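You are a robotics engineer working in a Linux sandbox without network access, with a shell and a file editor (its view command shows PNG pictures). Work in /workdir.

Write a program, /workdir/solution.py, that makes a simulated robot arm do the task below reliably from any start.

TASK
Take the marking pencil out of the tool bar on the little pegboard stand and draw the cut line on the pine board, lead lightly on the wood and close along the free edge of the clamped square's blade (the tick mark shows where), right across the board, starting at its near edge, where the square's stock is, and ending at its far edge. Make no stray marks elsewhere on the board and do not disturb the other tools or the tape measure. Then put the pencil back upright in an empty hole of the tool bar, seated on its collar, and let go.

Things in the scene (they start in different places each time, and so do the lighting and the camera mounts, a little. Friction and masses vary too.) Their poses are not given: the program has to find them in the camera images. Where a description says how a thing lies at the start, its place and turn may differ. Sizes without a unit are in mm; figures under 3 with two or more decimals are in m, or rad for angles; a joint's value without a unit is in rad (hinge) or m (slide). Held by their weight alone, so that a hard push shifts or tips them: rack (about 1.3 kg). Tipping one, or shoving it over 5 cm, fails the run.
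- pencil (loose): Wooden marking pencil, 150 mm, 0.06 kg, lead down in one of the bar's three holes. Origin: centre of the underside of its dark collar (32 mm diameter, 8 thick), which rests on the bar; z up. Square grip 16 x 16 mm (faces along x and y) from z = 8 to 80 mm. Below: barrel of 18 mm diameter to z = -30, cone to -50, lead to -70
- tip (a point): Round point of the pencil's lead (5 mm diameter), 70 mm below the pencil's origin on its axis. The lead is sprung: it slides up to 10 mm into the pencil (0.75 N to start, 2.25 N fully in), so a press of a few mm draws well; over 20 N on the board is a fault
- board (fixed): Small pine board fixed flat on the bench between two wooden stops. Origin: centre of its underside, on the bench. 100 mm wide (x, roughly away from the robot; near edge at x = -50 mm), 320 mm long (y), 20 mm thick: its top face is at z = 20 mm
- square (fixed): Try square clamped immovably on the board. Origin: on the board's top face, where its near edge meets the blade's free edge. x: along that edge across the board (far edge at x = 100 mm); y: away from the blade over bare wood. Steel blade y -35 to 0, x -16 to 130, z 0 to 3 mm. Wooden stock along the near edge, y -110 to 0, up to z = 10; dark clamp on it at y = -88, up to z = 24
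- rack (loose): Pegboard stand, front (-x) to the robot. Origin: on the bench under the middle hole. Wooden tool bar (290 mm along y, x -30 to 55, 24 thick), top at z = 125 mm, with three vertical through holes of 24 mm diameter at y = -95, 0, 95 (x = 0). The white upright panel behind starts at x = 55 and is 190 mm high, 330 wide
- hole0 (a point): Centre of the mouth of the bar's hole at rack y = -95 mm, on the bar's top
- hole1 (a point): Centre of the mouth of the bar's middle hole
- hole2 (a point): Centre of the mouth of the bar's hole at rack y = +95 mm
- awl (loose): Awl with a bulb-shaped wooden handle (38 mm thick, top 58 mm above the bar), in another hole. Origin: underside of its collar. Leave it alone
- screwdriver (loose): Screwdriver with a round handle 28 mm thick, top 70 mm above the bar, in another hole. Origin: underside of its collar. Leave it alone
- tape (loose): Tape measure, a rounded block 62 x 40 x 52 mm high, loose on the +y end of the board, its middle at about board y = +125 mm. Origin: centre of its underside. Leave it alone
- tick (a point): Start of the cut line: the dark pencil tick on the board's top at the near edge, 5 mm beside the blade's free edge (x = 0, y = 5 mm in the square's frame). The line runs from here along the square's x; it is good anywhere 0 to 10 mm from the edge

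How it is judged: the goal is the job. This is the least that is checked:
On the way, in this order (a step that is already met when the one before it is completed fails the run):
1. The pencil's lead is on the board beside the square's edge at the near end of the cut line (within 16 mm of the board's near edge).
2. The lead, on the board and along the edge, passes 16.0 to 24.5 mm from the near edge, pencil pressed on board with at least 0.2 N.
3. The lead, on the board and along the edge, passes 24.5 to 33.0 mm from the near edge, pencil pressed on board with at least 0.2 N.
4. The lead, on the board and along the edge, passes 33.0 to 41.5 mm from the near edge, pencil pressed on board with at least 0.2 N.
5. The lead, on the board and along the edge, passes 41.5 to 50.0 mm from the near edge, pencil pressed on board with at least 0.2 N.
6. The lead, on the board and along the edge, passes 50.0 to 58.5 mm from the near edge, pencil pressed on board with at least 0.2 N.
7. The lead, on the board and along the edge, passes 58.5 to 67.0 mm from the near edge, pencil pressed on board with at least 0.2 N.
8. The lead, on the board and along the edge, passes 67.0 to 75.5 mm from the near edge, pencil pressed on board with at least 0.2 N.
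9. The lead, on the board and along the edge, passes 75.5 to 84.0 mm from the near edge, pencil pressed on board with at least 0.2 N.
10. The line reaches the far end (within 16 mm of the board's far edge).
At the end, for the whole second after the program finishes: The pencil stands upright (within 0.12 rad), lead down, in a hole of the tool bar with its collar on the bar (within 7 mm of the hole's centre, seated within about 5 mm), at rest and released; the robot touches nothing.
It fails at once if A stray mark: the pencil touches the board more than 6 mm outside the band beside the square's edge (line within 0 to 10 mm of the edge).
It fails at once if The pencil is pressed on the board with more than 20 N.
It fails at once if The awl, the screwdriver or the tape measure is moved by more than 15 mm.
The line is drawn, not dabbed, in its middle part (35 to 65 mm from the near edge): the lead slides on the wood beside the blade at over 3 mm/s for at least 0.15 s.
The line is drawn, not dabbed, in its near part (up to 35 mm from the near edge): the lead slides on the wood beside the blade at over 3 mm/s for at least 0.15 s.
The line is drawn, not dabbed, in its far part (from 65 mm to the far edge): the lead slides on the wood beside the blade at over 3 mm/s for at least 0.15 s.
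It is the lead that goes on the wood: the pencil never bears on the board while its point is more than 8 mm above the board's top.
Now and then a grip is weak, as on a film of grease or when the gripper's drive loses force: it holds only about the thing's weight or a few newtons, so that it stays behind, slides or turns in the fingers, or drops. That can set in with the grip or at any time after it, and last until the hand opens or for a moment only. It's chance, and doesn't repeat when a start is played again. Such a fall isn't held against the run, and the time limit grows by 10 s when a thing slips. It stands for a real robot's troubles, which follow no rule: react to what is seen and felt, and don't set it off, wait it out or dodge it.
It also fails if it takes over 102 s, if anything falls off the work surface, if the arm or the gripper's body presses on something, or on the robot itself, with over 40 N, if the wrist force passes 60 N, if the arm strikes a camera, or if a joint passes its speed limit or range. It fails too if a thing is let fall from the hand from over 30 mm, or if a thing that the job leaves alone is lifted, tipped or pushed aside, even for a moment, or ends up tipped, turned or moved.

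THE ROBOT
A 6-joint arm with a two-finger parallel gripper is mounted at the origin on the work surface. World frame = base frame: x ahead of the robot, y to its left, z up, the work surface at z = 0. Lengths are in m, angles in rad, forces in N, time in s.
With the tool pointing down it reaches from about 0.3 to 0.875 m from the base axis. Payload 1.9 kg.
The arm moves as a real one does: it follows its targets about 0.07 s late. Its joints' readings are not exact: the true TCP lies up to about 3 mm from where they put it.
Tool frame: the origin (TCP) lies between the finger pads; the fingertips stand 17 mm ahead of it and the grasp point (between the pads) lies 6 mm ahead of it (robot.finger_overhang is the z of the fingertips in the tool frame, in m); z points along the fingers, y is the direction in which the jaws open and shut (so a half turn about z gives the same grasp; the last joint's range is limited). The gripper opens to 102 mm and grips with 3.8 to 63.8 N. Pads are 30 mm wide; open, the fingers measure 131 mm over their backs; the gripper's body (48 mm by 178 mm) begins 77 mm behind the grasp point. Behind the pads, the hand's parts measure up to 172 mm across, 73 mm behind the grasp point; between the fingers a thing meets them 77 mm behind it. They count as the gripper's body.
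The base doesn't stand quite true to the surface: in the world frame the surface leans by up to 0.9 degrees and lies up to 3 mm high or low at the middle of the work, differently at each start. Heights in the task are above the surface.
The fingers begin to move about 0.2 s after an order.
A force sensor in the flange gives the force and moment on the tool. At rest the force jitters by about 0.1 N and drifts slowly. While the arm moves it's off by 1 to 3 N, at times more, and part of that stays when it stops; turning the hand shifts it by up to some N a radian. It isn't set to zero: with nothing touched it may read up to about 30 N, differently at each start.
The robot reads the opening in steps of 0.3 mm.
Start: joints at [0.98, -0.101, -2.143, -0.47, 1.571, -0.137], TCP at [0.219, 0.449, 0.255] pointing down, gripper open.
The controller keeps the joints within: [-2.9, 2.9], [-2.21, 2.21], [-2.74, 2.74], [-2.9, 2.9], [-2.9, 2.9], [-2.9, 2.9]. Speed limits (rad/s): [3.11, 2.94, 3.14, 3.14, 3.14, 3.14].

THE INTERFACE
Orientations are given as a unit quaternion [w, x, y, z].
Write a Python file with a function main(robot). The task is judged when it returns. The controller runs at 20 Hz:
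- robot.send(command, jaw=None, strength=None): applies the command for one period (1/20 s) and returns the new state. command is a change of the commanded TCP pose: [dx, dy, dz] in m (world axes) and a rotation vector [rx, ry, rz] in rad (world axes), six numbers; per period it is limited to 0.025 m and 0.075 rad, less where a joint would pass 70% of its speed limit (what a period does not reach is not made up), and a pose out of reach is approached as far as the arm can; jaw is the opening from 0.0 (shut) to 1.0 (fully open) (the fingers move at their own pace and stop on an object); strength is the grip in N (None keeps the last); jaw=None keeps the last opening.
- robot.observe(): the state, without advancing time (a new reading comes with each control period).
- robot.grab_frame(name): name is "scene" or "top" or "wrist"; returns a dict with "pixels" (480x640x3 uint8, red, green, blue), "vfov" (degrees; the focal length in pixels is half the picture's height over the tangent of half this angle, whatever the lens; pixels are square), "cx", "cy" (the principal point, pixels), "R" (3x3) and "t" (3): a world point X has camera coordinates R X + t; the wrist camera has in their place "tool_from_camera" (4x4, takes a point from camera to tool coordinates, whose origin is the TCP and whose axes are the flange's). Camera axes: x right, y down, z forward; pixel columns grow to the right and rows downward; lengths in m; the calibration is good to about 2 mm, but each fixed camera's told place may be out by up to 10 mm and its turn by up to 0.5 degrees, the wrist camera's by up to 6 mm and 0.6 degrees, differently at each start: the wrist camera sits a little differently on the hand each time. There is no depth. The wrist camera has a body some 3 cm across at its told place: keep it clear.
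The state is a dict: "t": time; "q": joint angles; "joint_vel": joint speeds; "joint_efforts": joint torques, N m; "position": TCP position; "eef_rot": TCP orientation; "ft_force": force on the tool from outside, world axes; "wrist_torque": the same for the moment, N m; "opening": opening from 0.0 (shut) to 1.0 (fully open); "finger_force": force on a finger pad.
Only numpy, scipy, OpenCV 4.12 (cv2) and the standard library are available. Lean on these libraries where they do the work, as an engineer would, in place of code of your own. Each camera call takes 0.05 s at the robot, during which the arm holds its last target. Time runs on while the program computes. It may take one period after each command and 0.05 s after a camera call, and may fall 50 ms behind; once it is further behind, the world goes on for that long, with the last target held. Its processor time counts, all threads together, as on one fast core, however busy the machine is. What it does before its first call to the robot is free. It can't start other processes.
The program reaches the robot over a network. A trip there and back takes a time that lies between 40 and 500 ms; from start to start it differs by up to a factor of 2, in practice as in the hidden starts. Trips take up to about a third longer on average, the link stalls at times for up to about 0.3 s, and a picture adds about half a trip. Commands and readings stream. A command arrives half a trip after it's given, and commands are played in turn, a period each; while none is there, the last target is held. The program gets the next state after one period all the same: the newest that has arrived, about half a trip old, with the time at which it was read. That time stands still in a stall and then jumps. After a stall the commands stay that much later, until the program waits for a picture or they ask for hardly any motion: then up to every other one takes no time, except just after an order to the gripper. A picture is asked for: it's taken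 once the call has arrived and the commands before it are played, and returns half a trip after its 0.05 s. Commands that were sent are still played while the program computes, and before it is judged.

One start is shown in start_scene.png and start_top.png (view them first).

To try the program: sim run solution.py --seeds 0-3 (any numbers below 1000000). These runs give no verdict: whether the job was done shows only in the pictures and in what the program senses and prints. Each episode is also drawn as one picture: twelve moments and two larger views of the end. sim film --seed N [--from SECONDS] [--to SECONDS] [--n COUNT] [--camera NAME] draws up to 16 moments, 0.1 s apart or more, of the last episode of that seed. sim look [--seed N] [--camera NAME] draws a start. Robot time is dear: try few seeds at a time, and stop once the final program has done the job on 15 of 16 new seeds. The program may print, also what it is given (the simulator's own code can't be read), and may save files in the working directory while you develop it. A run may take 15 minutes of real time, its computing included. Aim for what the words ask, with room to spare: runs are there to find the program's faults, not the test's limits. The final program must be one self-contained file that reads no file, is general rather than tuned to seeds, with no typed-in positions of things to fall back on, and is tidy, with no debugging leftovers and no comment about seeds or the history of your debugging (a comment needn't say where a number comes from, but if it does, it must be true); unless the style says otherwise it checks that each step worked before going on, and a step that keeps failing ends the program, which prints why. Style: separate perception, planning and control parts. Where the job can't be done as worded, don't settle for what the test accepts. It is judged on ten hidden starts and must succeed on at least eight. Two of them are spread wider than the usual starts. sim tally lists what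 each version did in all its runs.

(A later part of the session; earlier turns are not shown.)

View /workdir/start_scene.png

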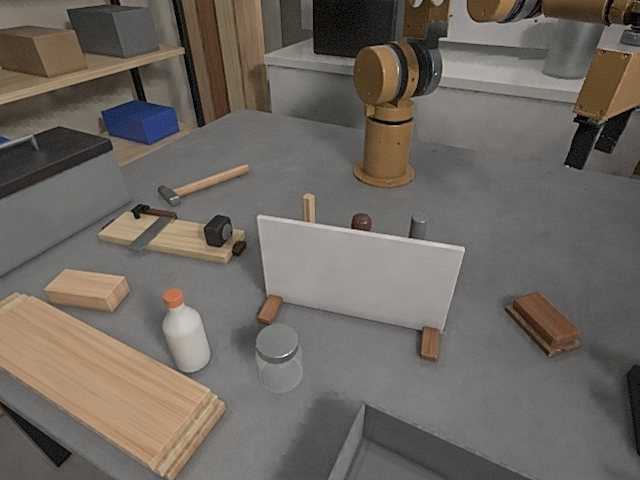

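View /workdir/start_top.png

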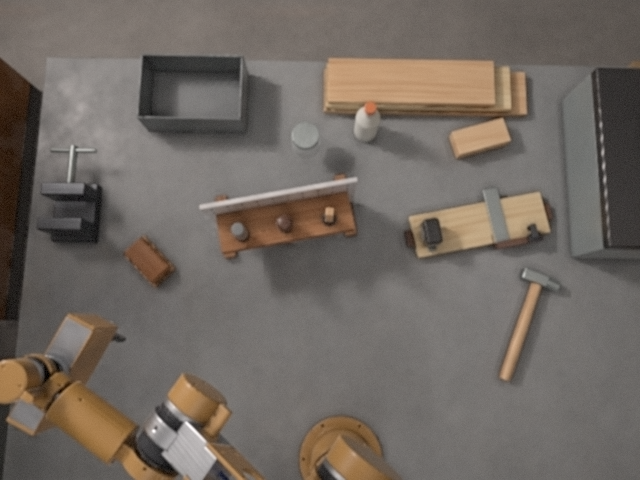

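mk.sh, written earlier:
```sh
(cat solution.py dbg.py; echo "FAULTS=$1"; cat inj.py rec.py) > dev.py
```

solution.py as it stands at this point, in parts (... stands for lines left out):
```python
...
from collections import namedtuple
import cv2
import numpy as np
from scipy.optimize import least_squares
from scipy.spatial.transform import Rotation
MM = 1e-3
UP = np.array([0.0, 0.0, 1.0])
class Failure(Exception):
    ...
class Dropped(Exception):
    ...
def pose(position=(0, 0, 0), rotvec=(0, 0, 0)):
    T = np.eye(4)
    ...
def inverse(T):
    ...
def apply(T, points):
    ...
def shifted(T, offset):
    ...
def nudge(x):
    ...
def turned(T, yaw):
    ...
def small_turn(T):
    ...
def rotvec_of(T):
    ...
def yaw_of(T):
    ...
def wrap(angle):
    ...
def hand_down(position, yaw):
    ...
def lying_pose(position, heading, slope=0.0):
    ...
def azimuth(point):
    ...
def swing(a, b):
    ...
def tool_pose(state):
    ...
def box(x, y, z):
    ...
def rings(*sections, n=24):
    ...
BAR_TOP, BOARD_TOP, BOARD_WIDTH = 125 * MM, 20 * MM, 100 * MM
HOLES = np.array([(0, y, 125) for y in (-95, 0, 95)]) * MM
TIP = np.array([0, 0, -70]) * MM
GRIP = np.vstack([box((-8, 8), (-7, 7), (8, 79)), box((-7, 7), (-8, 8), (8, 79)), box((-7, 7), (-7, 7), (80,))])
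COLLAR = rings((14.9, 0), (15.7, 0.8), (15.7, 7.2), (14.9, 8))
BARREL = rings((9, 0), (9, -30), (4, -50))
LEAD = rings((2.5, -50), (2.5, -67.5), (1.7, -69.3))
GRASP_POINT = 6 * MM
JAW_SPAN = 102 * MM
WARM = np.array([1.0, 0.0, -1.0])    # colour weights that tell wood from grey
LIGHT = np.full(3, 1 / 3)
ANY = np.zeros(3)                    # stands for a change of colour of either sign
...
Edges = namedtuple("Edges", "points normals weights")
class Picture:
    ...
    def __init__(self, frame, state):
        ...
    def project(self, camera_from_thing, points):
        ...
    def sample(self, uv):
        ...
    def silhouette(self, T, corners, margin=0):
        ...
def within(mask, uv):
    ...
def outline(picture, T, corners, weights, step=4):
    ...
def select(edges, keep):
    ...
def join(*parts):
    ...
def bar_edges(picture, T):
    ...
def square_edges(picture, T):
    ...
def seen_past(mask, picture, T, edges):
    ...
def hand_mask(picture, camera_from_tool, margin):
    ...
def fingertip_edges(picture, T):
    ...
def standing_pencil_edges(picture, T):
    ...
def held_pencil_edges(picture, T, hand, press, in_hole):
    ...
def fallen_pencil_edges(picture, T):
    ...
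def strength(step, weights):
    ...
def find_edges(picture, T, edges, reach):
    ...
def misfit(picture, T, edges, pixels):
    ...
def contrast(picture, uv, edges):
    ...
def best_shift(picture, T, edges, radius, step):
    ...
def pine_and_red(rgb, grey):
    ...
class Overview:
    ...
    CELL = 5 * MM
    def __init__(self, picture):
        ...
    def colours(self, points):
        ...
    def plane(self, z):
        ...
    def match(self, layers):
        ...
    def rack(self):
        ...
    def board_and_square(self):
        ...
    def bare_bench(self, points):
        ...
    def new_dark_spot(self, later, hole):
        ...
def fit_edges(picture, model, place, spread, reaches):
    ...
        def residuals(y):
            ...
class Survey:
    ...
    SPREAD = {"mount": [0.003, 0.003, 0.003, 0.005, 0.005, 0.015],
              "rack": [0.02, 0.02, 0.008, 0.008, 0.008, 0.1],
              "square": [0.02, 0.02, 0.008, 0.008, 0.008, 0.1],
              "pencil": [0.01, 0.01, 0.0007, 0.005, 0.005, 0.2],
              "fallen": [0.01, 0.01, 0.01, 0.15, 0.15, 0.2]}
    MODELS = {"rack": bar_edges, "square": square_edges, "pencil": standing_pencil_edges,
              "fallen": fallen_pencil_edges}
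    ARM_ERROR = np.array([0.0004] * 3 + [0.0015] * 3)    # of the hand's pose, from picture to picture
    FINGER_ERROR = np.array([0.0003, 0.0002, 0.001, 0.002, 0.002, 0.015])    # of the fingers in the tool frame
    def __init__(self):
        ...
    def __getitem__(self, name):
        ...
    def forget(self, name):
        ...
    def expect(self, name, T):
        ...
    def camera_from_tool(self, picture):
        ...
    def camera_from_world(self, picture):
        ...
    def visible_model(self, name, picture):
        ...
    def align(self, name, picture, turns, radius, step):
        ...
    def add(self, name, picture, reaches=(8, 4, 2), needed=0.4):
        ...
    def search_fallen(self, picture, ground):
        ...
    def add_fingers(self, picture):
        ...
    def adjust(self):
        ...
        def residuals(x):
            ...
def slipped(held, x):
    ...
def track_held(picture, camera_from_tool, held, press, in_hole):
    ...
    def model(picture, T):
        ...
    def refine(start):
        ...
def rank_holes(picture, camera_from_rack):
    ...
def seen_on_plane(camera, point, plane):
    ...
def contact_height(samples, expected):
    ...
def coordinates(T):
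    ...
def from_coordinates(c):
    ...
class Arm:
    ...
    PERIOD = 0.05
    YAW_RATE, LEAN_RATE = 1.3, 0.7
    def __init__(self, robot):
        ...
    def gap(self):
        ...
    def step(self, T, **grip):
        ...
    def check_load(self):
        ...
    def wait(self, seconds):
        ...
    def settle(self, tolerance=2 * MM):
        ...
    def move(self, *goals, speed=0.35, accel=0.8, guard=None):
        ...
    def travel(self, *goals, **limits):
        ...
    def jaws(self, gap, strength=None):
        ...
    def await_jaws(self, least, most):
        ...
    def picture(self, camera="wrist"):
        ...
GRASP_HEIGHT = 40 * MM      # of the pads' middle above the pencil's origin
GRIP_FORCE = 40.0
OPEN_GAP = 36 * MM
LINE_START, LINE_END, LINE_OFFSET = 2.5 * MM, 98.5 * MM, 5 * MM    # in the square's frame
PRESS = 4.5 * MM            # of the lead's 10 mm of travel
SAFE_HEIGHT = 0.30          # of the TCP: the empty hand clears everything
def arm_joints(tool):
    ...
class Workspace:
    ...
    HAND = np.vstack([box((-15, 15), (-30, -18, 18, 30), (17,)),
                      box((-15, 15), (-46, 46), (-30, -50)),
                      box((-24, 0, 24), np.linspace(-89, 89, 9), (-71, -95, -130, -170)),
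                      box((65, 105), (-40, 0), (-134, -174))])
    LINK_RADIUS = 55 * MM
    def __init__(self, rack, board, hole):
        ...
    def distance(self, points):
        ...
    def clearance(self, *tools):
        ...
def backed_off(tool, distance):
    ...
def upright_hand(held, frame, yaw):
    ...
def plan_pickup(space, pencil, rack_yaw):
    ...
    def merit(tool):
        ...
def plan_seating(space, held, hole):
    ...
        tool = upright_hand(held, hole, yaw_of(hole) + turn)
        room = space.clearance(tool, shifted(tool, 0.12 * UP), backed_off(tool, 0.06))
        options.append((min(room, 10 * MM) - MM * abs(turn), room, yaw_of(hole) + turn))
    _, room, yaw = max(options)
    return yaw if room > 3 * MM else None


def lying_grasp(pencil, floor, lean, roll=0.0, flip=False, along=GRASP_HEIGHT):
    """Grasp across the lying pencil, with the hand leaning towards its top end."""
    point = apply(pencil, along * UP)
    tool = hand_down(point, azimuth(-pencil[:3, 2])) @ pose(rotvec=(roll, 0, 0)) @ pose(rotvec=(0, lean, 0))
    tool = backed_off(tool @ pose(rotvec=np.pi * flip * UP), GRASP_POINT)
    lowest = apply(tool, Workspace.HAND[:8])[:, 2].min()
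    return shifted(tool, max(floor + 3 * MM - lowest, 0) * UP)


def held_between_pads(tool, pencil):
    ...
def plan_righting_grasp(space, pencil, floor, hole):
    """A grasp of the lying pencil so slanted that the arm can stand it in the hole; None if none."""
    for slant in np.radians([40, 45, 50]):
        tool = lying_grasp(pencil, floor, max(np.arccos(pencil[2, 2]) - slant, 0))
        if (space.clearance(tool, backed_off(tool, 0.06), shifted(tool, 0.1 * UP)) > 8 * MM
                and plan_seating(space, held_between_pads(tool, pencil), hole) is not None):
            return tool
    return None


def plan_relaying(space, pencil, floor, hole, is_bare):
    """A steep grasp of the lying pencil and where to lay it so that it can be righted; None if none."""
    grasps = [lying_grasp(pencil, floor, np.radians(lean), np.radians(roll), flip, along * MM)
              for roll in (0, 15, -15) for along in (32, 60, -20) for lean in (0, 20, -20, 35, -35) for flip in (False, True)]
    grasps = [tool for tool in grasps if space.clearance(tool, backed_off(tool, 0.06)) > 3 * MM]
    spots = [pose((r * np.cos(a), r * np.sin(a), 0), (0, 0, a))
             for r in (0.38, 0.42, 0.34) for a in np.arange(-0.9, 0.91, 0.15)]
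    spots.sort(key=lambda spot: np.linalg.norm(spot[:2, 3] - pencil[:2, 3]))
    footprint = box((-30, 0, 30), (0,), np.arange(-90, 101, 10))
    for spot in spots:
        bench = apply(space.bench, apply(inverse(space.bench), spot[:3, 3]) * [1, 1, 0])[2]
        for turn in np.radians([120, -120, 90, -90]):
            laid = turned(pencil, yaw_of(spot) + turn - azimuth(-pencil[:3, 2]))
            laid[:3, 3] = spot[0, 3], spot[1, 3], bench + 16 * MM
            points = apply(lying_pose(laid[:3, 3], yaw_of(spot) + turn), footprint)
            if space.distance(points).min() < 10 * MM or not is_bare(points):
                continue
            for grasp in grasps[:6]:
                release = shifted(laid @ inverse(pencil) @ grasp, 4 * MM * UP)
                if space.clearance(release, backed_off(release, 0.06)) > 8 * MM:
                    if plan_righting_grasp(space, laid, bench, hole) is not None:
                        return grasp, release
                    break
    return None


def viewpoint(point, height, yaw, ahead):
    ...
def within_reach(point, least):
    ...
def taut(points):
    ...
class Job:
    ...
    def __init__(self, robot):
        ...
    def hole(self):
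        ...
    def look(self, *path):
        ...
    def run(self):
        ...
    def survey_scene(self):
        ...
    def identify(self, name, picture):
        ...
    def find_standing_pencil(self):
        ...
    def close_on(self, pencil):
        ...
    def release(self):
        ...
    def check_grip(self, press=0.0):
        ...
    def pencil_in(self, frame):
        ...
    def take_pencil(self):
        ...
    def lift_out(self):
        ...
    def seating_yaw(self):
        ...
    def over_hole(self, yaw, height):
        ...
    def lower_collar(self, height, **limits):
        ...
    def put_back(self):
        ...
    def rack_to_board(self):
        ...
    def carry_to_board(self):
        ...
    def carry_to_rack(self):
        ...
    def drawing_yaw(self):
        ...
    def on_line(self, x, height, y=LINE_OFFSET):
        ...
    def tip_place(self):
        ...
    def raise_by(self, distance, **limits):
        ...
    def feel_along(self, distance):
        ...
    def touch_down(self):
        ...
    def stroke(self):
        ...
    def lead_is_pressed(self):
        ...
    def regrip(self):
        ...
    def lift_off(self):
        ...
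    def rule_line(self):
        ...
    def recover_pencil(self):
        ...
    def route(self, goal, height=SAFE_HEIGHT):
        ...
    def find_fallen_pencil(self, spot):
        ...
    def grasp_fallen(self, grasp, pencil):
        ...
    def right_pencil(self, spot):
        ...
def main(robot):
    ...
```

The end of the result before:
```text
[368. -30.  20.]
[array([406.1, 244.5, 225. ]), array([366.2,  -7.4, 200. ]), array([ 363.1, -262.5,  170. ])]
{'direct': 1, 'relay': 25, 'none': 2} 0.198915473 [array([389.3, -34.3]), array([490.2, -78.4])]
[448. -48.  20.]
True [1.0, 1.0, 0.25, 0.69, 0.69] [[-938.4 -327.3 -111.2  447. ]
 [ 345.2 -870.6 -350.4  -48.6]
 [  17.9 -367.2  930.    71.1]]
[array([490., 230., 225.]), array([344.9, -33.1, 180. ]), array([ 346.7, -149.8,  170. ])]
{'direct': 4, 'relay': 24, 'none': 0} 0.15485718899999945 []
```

```bash
cd /workdir; cat > t10.py <<'E'
exec(open('replay.py').read())
rack=pose([0.53,0.2,0],[0,0,0.1]); board=pose([0.58,-0.25,0]); 
for hi in (0,1,2):
  W=Workspace(rack,board,hi); hole=rack@pose(HOLES[hi])
  for sl in (40,45,50):
    p=lying_pose([.38,0,.016],2,-0.11); tool=lying_grasp(p,0,np.radians(96-sl)); h=held_between_pads(tool,p)
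    print(hi,sl,np.array([W.clearance(t,shifted(t,.12*UP),backed_off(t,.06))*1e3 for t in [upright_hand(h,hole,a) for a in np.radians(np.arange(-165,166,15))]]).round(0))
for r in (.28,.33,.38,.43):
  for sl in (40,50):
    o=[]
    for a in np.radians(np.arange(-165,181,15)):
        p=lying_pose([r,-0.05,.016],a-0.13,-0.11); t=lying_grasp(p,0,np.radians(96-sl)); o.append(W.clearance(t,backed_off(t,.06),shifted(t,.1*UP))*1e3)
    print(r,sl,np.array(o).round(0))
E
python3 t10.py
```

```text
0 40 [-inf -inf  21.  21.  21.  14.   2.  -5.  -1.  -2.  -3.   2.   2.  -5.  -1.  -2.  -4.   5.  11.   5.   2.   5. -inf]
0 45 [-inf -inf -inf  21.  21.  14.   2.  -4.  -2.  -2.  -4.  -2.  -2.  -4.  -2.  -2.  -4.  -1.   5.   2.   0. -inf -inf]
0 50 [-inf -inf -inf  20.  20.  14.  -0.  -4.  -4.  -2.  -5.  -5.  -4.  -4.  -2.  -3.  -5.  -1.  -1.  -1.  -1. -inf -inf]
1 40 [-inf -inf -inf   3.   7.  11.   2.  -5.  -1.  -2.  -3.   2.   2.  -5.  -1.  -2.  -4.   5.  11.   5.   2.   5.  18.]
1 45 [-inf -inf -inf   0.   4.   5.   2.  -4.  -2.  -2.  -4.  -2.  -2.  -4.  -2.  -2.  -4.   4.   5.   2.   0.   5. -inf]
1 50 [-inf -inf -inf  -2.  -1.  -1.  -1.  -4.  -4.  -2.  -5.  -5.  -4.  -4.  -2.  -3.  -5.  -1.  -1.  -1.  -1.   5. -inf]
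2 40 [-inf -inf -inf   3.   7.   7.   2.  -5.  -1.  -2.  -3.   2.   2.  -5.  -1.  -2.  -4.   5.  17.  21.  21.  21.  21.]
2 45 [-inf -inf -inf   0.   4.  -1.   2.  -4.  -2.  -2.  -4.  -2.  -2.  -4.  -2.  -2.  -4.   4.  17.  21.  21.  21.  21.]
2 50 [-inf -inf -inf -inf  -1.  -1.  -1.  -4.  -4.  -2.  -5.  -5. -inf -inf -inf  -3.  -5.   3.  16.  20.  20.  20. -inf]
0.28 40 [-inf -inf -inf -inf  34.  34. -inf -inf -inf -inf -inf -inf -inf -inf -inf -inf  29. -inf -inf -inf -inf -inf -inf -inf]
0.28 50 [-inf -inf -inf  33.  58. -inf -inf -inf -inf -inf -inf -inf -inf -inf -inf -inf -inf  46. -inf -inf -inf -inf -inf -inf]
0.33 40 [-inf -inf -inf -40.  -1.  37. -inf -inf -inf -inf -inf -inf -inf -inf -inf -inf  50.  95. -inf -inf -inf -inf -inf -inf]
0.33 50 [-inf -inf -inf  -3.  14.  46. -inf -inf -inf -inf -inf -inf -inf -inf -inf -inf -inf  77.  82. -inf -inf -inf -inf -inf]
0.38 40 [-inf -inf -inf -45. -33.  -7.  41. -inf -inf -inf -inf -inf -inf -inf -inf -inf  76.  56. -inf -inf -inf -inf -inf -inf]
0.38 50 [-inf -inf -43. -40. -16.   2. -inf -inf -inf -inf -inf -inf -inf -inf -inf -inf  53.  59.  45. -inf -inf -inf -inf -inf]
0.43 40 [-inf -inf -inf -53. -67. -45.  -7. -inf -inf -inf -inf -inf -inf -inf -inf -inf  40.  13.   1. -inf -inf -inf -inf -inf]
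0.43 50 [-inf -inf -49. -59. -35. -26.  -6. -inf -inf -inf -inf -inf -inf -inf -inf -inf  41.  23.   2. -inf -inf -inf -inf -inf]
```

```bash
cd /workdir; python3 - <<'E'
s=open('solution.py').read()
def rep(a,b):
    global s
    assert s.count(a)==1,(s.count(a),a); s=s.replace(a,b)
rep("np.radians([40, 45, 50]):","np.radians([40, 35, 45, 50]):")
rep("along=GRASP_HEIGHT","along=50 * MM")
rep("np.radians([120, -120, 90, -90])","np.radians([90, -90, 110, -110])")
open('solution.py','w').write(s)
E
sh mk.sh "[('carry_to_board',1,18,'drop')]"; sim run dev.py --seeds 11-12
```

```text
seed 11: stopped at 102.01 s: out of time (102.01 s, 4.23 s of it while the program computed)
  peaks (forces smoothed over 0.04 s; joint_speed as a share of its limit): {'wrist_N': 1.31, 'joint_speed': 0.6}
  printed:
      9.3 find_standing_pencil (True, 2, array([0.2, 0.5, 0. ]), array([ 3.1, -1.4, -1.7,  3. ,  0.1,  5.4]), [1.0, 0.77]) 
      9.3 survey_scene  
     13.5 check_grip (array([ -0.1,   1. , 117.6]), 40) [0.79, 0.79, 0.78, 0.78]
     15.2 check_grip (array([ -0.1,   0.7, 117.7]), 40) [0.7, 0.69, 0.71, 0.68]
     15.2 take_pencil  
       INJECT 16.1083 0.2941176470588235
       INJECT 16.5167 0.0
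    The pencil has dropped from the hand.
     26.9 find_fallen_pencil (array([376.3,  25. ,   8.1]), array([-12.1, -99.2,   2. ]), np.float64(-4.8), [0.91, 0.89]) 
     35.0 grasp_fallen (False, array([38.5, -4.7, 83.1])) 
     39.8 find_fallen_pencil (array([376.7,  25.1,  10.4]), array([-16.8, -98.5,   2.8]), np.float64(-4.8), [0.93, 0.91]) 
     48.1 grasp_fallen (False, array([47.7, -8.1, 80.3])) 
     53.7 find_fallen_pencil (array([377. ,  25.2,  10.9]), array([-21.1, -97.7,   2.4]), np.float64(-4.7), [0.92, 0.9]) 
     62.0 grasp_fallen (False, array([ 47.5, -10.3,  77.8])) 
     65.4 find_standing_pencil (False, 2, array([-1.5, -3. , -0. ]), array([ 3.1, -1.4, -1.8,  2.3,  0.2,  5.5]), [1.0, 0.15]) 
     72.5 find_fallen_pencil (array([376.9,  25.5,   9.3]), array([-25. , -96.8,   1.3]), np.float64(-4.8), [0.92, 0.9]) 
     80.7 grasp_fallen (False, array([ 47.7, -12.3,  75.5])) 
     85.7 find_fallen_pencil (array([376.6,  25.2,  11. ]), array([-28.3, -95.8,   3.6]), np.float64(-4.7), [0.92, 0.91]) 
     94.0 grasp_fallen (False, array([ 50.8, -15. ,  73.6])) 
     99.6 find_fallen_pencil (array([376.9,  25.3,  11.7]), array([-31.1, -94.9,   4.5]), np.float64(-3.9), [0.95, 0.91]) 
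    saved data/r_14924765033.pkl
seed 12: stopped at 112.01 s: out of time (112.01 s, 3.33 s of it while the program computed)
  peaks (forces smoothed over 0.04 s; joint_speed as a share of its limit): {'wrist_N': 10.4, 'joint_speed': 0.5}
  printed:
      9.5 find_standing_pencil (True, 0, array([0.2, 0.1, 0.1]), array([-3.5,  1.3,  3. , -0.3,  0.3,  3.6]), [1.0, 0.8]) 
      9.5 survey_scene  
    The gripper has lost force.
     13.7 check_grip (array([  0.2,  -0.5, 117.3]), 7) [0.66, 0.64, 0.66, 0.68]
     16.6 put_back  
     17.9 find_standing_pencil (True, 0, array([0.4, 1.3, 0.1]), array([-3.5,  1.3,  2.9, -0.5,  0. ,  3.5]), [1.0, 0.82]) 
     22.2 check_grip (array([  0.4,  -0.4, 117.2]), 40) [0.63, 0.62, 0.61, 0.63]
     23.8 check_grip (array([  0.3,   1.4, 117.9]), 40) [0.57, 0.59, 0.57, 0.38]
     23.8 take_pencil  
       INJECT 24.8417 0.2941176470588235
       INJECT 25.2417 0.0
    The pencil has dropped from the hand.
     35.0 find_fallen_pencil (array([289.1,  26.3,  11.7]), array([-84.3,  53.8,   1.1]), np.float64(-1.7), [0.92, 0.89]) 
     41.9 grasp_fallen (True, array([  8. ,  36.8, 142.7])) 
     54.0 find_fallen_pencil (array([333.3,  46.8,  13.5]), array([-17.5,  98.5,   0.7]), np.float64(-1.7), [0.92, 0.87]) 
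     60.7 grasp_fallen (True, array([-48.8,  -8.7, -79.9])) 
     60.9 check_grip (array([ 74.4,  -1.4, 101.8]), 40) [0.83, 0.84, 0.83, 0.83]
     65.4 check_grip (array([ 74.3,  -1.4, 102.7]), 40) [0.86, 0.69, 0.86, 0.85]
     66.5 check_grip (array([ 73.9,  -1.3, 102.9]), 40) [0.78, 0.8, 0.78, 0.66]
     71.4 put_back  
     73.6 find_standing_pencil (True, 0, array([1.3, 0.2, 0.1]), array([-3.4,  1.3,  2.5,  0.3,  0.7,  1.9]), [1.0, 0.78]) 
     73.6 recover_pencil  
    The gripper has lost force.
     77.7 check_grip (array([  0.6,  -0.2, 116.6]), 9) [0.62, 0.62, 0.62, 0.62]
     80.6 put_back  
     81.8 find_standing_pencil (True, 0, array([ 1.8,  1. , -0.1]), array([-3.4,  1.3,  2.4,  0.3,  1.6,  2.2]), [1.0, 0.81]) 
     85.9 check_grip (array([  0.9,   0.3, 116.4]), 40) [0.6, 0.61, 0.6, 0.62]
     87.4 check_grip (array([  0.4,   1.2, 116.4]), 40) [0.61, 0.61, 0.62, 0.62]
     87.4 take_pencil  
     90.3 check_grip (array([  1. ,   0.8, 114.8]), 40) [0.76, 0.77, 0.76, 0.67]
     91.6 check_grip (array([  1. ,   0.6, 114.5]), 40) [0.79, 0.79, 0.77, 0.77]
          contact 1.1 step 1.12 other 0.57
     95.0 check_grip (array([  1. ,   0.5, 114.5]), 40) [0.8, 0.8, 0.8, 0.69]
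          seen [2.2 5.3] 1.0
     96.6 check_grip (array([  0.7,   0.5, 114.4]), 40) [0.76, 0.76, 0.76, 0.61]
          seen [26.7  5.2] 1.0
     98.2 check_grip (array([  0.6,   0.5, 114.3]), 40) [0.77, 0.77, 0.77, 0.69]
          seen [50.5  5.1] 1.0
    100.1 check_grip (array([  0.6,   0.4, 114.4]), 40) [0.76, 0.76, 0.76, 0.64]
          seen [74.6  5. ] 1.0
          contact 2.1 step 1.05 other 0.23
    104.0 check_grip (array([  0.8,   0. , 114.4]), 40) [0.81, 0.81, 0.81, 0.74]
    107.4 check_grip (array([ -0.3,   0.8, 115.5]), 40) [0.6, 0.6, 0.49, 0.59]
    108.4 check_grip (array([  0.1,   0.6, 116.2]), 40) [0.68, 0.68, 0.67, 0.69]
    saved data/r_14944766911.pkl
seed 11 drawn, picture: /workdir/pics/film_13_11.png
seed 12 drawn, picture: /workdir/pics/film_13_12.png
2 run
```

```bash
cd /workdir; python3 -c "
import pickle,numpy as np
np.set_printoptions(suppress=True,precision=1,linewidth=150)
fr,log=pickle.load(open('data/r_14924765033.pkl','rb'))
for c,k,s in log:
  if 29.5<s['t']<34.3 and (k or int(s['t']*20)%3==0): print(round(s['t'],2),k,s['position']*1e3,s['ft_force'],round(s['opening']*102,1),round(s['finger_force'],1))
for fn in ('data/r_14944766911.pkl','data/r_14659309283.pkl','data/r_14175409403.pkl','data/r_14195488328.pkl'):
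  fr,log=pickle.load(open(fn,'rb')); last=0; print(fn)
  for c,k,s in log:
    if k: print(' [%.2f %s]'%(s['t'],[round(v,2) for v in k.values() if v is not None]),end='')
    if abs(s['finger_force']-last)>2.5: last=s['finger_force']; print(' %.2f:%.0fN'%(s['t'],last),end='')
  print()
"; sim film --seed 12 --from 26 --to 74 --n 16
```

```text
29.55 {} [366.6 -66.  151.7] [-6.1  2.2 -5.6] 36.1 0.0
29.7 {} [366.2 -66.1 117.6] [-5.9  1.7 -7.5] 36.1 0.0
29.85 {} [364.7 -65.2  89.5] [-5.8  2.  -7.3] 36.1 0.0
30.0 {} [364.5 -65.1  73.3] [-6.   1.9 -7.7] 36.1 0.0
30.04 {} [364.5 -65.1  70.9] [-7.1  1.2 -8.1] 36.1 0.0
30.15 {} [365.  -65.3  68.1] [-7.3  1.  -8. ] 36.1 0.0
30.3 {} [365.7 -65.7  68.5] [-7.3  1.2 -7.6] 36.1 0.0
30.45 {} [366.5 -66.2  68.9] [-6.7  1.  -7.2] 36.1 0.0
30.6 {} [366.9 -64.   65.4] [-6.1  1.5 -7.1] 36.1 0.0
30.75 {} [366.6 -57.6  57.6] [-6.7  1.5 -7.7] 36.1 0.0
30.9 {} [367.1 -51.7  50.3] [-6.   0.4 -7.8] 36.1 0.0
31.09 {} [368.  -44.5  41.4] [-6.1  1.6 -8. ] 36.1 0.0
31.2 {} [368.5 -40.5  36.3] [-6.9  1.  -7.9] 36.1 0.0
31.35 {} [369.2 -34.9  29.3] [-6.8  1.2 -6.7] 36.1 0.0
31.5 {} [369.2 -29.7  22.9] [-6.2  1.6 -8.2] 36.1 0.0
31.65 {} [369.4 -27.9  20.6] [-5.9  0.9 -7.9] 36.1 0.0
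31.75 {'jaw': 0.0, 'strength': 40.0} [369.8 -28.1  21. ] [-5.9  1.2 -7.4] 36.1 0.0
31.8 {} [369.9 -28.2  21.2] [-5.4  0.8 -7.5] 36.1 0.0
31.95 {} [370.1 -28.3  21.4] [-5.7  0.8 -7.5] 36.1 0.0
32.25 {} [370.1 -28.3  21.4] [-5.6  0.4 -7.8] 20.6 39.7
32.4 {} [370.1 -28.3  21.4] [-5.6  0.4 -7.3] 20.6 39.7
32.55 {} [370.1 -28.3  21.4] [-5.9  0.4 -7.8] 20.6 39.7
32.7 {} [370.1 -28.3  21.4] [-5.6  0.4 -7.6] 20.6 39.7
32.74 {} [370.1 -28.3  21.4] [-5.7  0.5 -7.4] 20.6 39.7
32.85 {} [370.1 -28.3  21.4] [-5.8  0.3 -7.6] 20.6 39.7
32.89 {} [370.1 -28.3  21.4] [-5.8  0.3 -7.4] 20.6 39.7
33.0 {} [370.1 -28.3  21.4] [-5.7  0.3 -7.6] 20.6 39.7
33.15 {} [370.1 -28.3  21.4] [-5.7  0.6 -7.5] 20.6 39.7
33.19 {} [370.  -28.3  21.4] [-5.6  0.4 -7.4] 20.6 39.7
33.29 {'jaw': 0.35294117647058826, 'strength': 40.0} [370.1 -28.3  21.4] [-5.7  0.4 -7.7] 20.6 39.7
33.45 {} [370.  -28.3  21.4] [-5.6  0.5 -7.4] 20.6 39.7
33.6 {} [370.  -28.3  21.4] [-5.5  0.3 -7.7] 25.7 0.0
33.75 {} [370.  -28.3  21.4] [-5.5  0.3 -7.8] 35.5 0.0
33.9 {} [370.  -28.3  21.4] [-5.6  0.3 -7.6] 36.1 0.0
34.05 {} [370.1 -28.3  21.4] [-5.5  0.6 -7.9] 36.1 0.0
data/r_14944766911.pkl
 [9.61 [0.35, 40.0]] [12.29 [0.0, 40.0]] 12.64:40N 12.84:30N 12.89:9N [14.22 [0.0, 5.0]] 14.28:5N [15.07 [0.35, 40.0]] 15.12:40N 15.32:0N [18.04 [0.35, 40.0]] [20.82 [0.0, 40.0]] 21.17:40N [24.89 [0.29]] 25.14:0N [25.29 [0.0]] [26.64 [0.35, 40.0]] [30.04 [1.0]] [35.08 [0.35, 40.0]] [40.48 [0.0, 40.0]] 40.83:36N [47.93 [0.35, 40.0]] 48.18:0N [54.08 [0.35, 40.0]] [59.17 [0.0, 40.0]] 59.52:39N [68.77 [0.0, 5.0]] 68.82:5N [69.72 [0.35, 40.0]] 69.77:40N 70.07:0N [73.75 [0.35, 40.0]] [76.38 [0.0, 40.0]] 76.73:34N 76.78:40N 77.48:11N [78.28 [0.0, 5.0]] 78.33:5N [79.12 [0.35, 40.0]] 79.17:40N 79.38:0N [81.94 [0.35, 40.0]] [84.58 [0.0, 40.0]] 84.92:35N 84.97:40N [110.71 [0.0, 5.0]] 110.81:5N [111.61 [0.35, 40.0]] 111.81:40N 111.91:0N
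data/r_14659309283.pkl
 [9.49 [0.35, 40.0]] [12.18 [0.0, 40.0]] 12.53:40N 12.72:23N 12.78:14N [14.12 [0.0, 5.0]] 14.17:5N [14.97 [0.35, 40.0]] 15.02:40N 15.22:0N [17.93 [0.35, 40.0]] [20.72 [0.0, 40.0]] 21.07:39N 21.27:30N 21.32:5N 21.37:3N [22.55 [0.0, 5.0]] [23.35 [0.35, 40.0]] 23.40:40N 23.60:0N [26.36 [0.35, 40.0]] [29.14 [0.0, 40.0]] 29.49:39N 29.69:30N 29.74:12N 30.04:40N [33.06 [0.29]] [33.46 [0.0]] 33.46:0N [35.06 [1.0, 40.0]] [42.31 [1.0, 40.0]] [48.40 [1.0, 40.0]] [54.61 [1.0, 40.0]]
data/r_14175409403.pkl
 [11.93 [0.35, 40.0]] [14.92 [0.0, 40.0]] 15.37:40N 15.57:13N 15.62:7N [17.12 [0.0, 5.0]] [17.98 [0.35, 40.0]] 18.12:13N 18.32:0N [21.48 [0.35, 40.0]] [24.48 [0.0, 40.0]] 24.93:40N [51.53 [0.0, 5.0]] 51.68:5N [52.38 [0.35, 40.0]] 52.53:40N 52.73:0N
data/r_14195488328.pkl
 [11.52 [0.35, 40.0]] [14.47 [0.0, 40.0]] 14.87:33N 14.92:40N [16.60 [0.0, 5.0]] 16.70:5N [17.45 [0.35, 40.0]] 17.55:40N 17.75:0N [20.62 [0.35, 40.0]] [23.57 [0.0, 40.0]] 23.98:34N 24.02:40N [29.82 [0.0, 5.0]] 29.92:5N [30.67 [0.35, 40.0]] 30.77:40N 30.97:0N [34.03 [0.35, 40.0]] [36.99 [0.0, 40.0]] 37.39:34N 37.44:40N [50.66 [0.22, 40.0]] [50.76 [0.0, 40.0]] 50.96:0N 51.11:40N 51.57:14N [53.48 [0.22, 40.0]] [53.58 [0.0, 40.0]] 53.77:0N 53.92:40N [75.74 [0.0, 5.0]] 75.84:5N [76.59 [0.35, 40.0]] 76.69:40N 76.89:0N
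picture: /workdir/pics/part_0_12.png
```

View /workdir/pics/part_0_12.png

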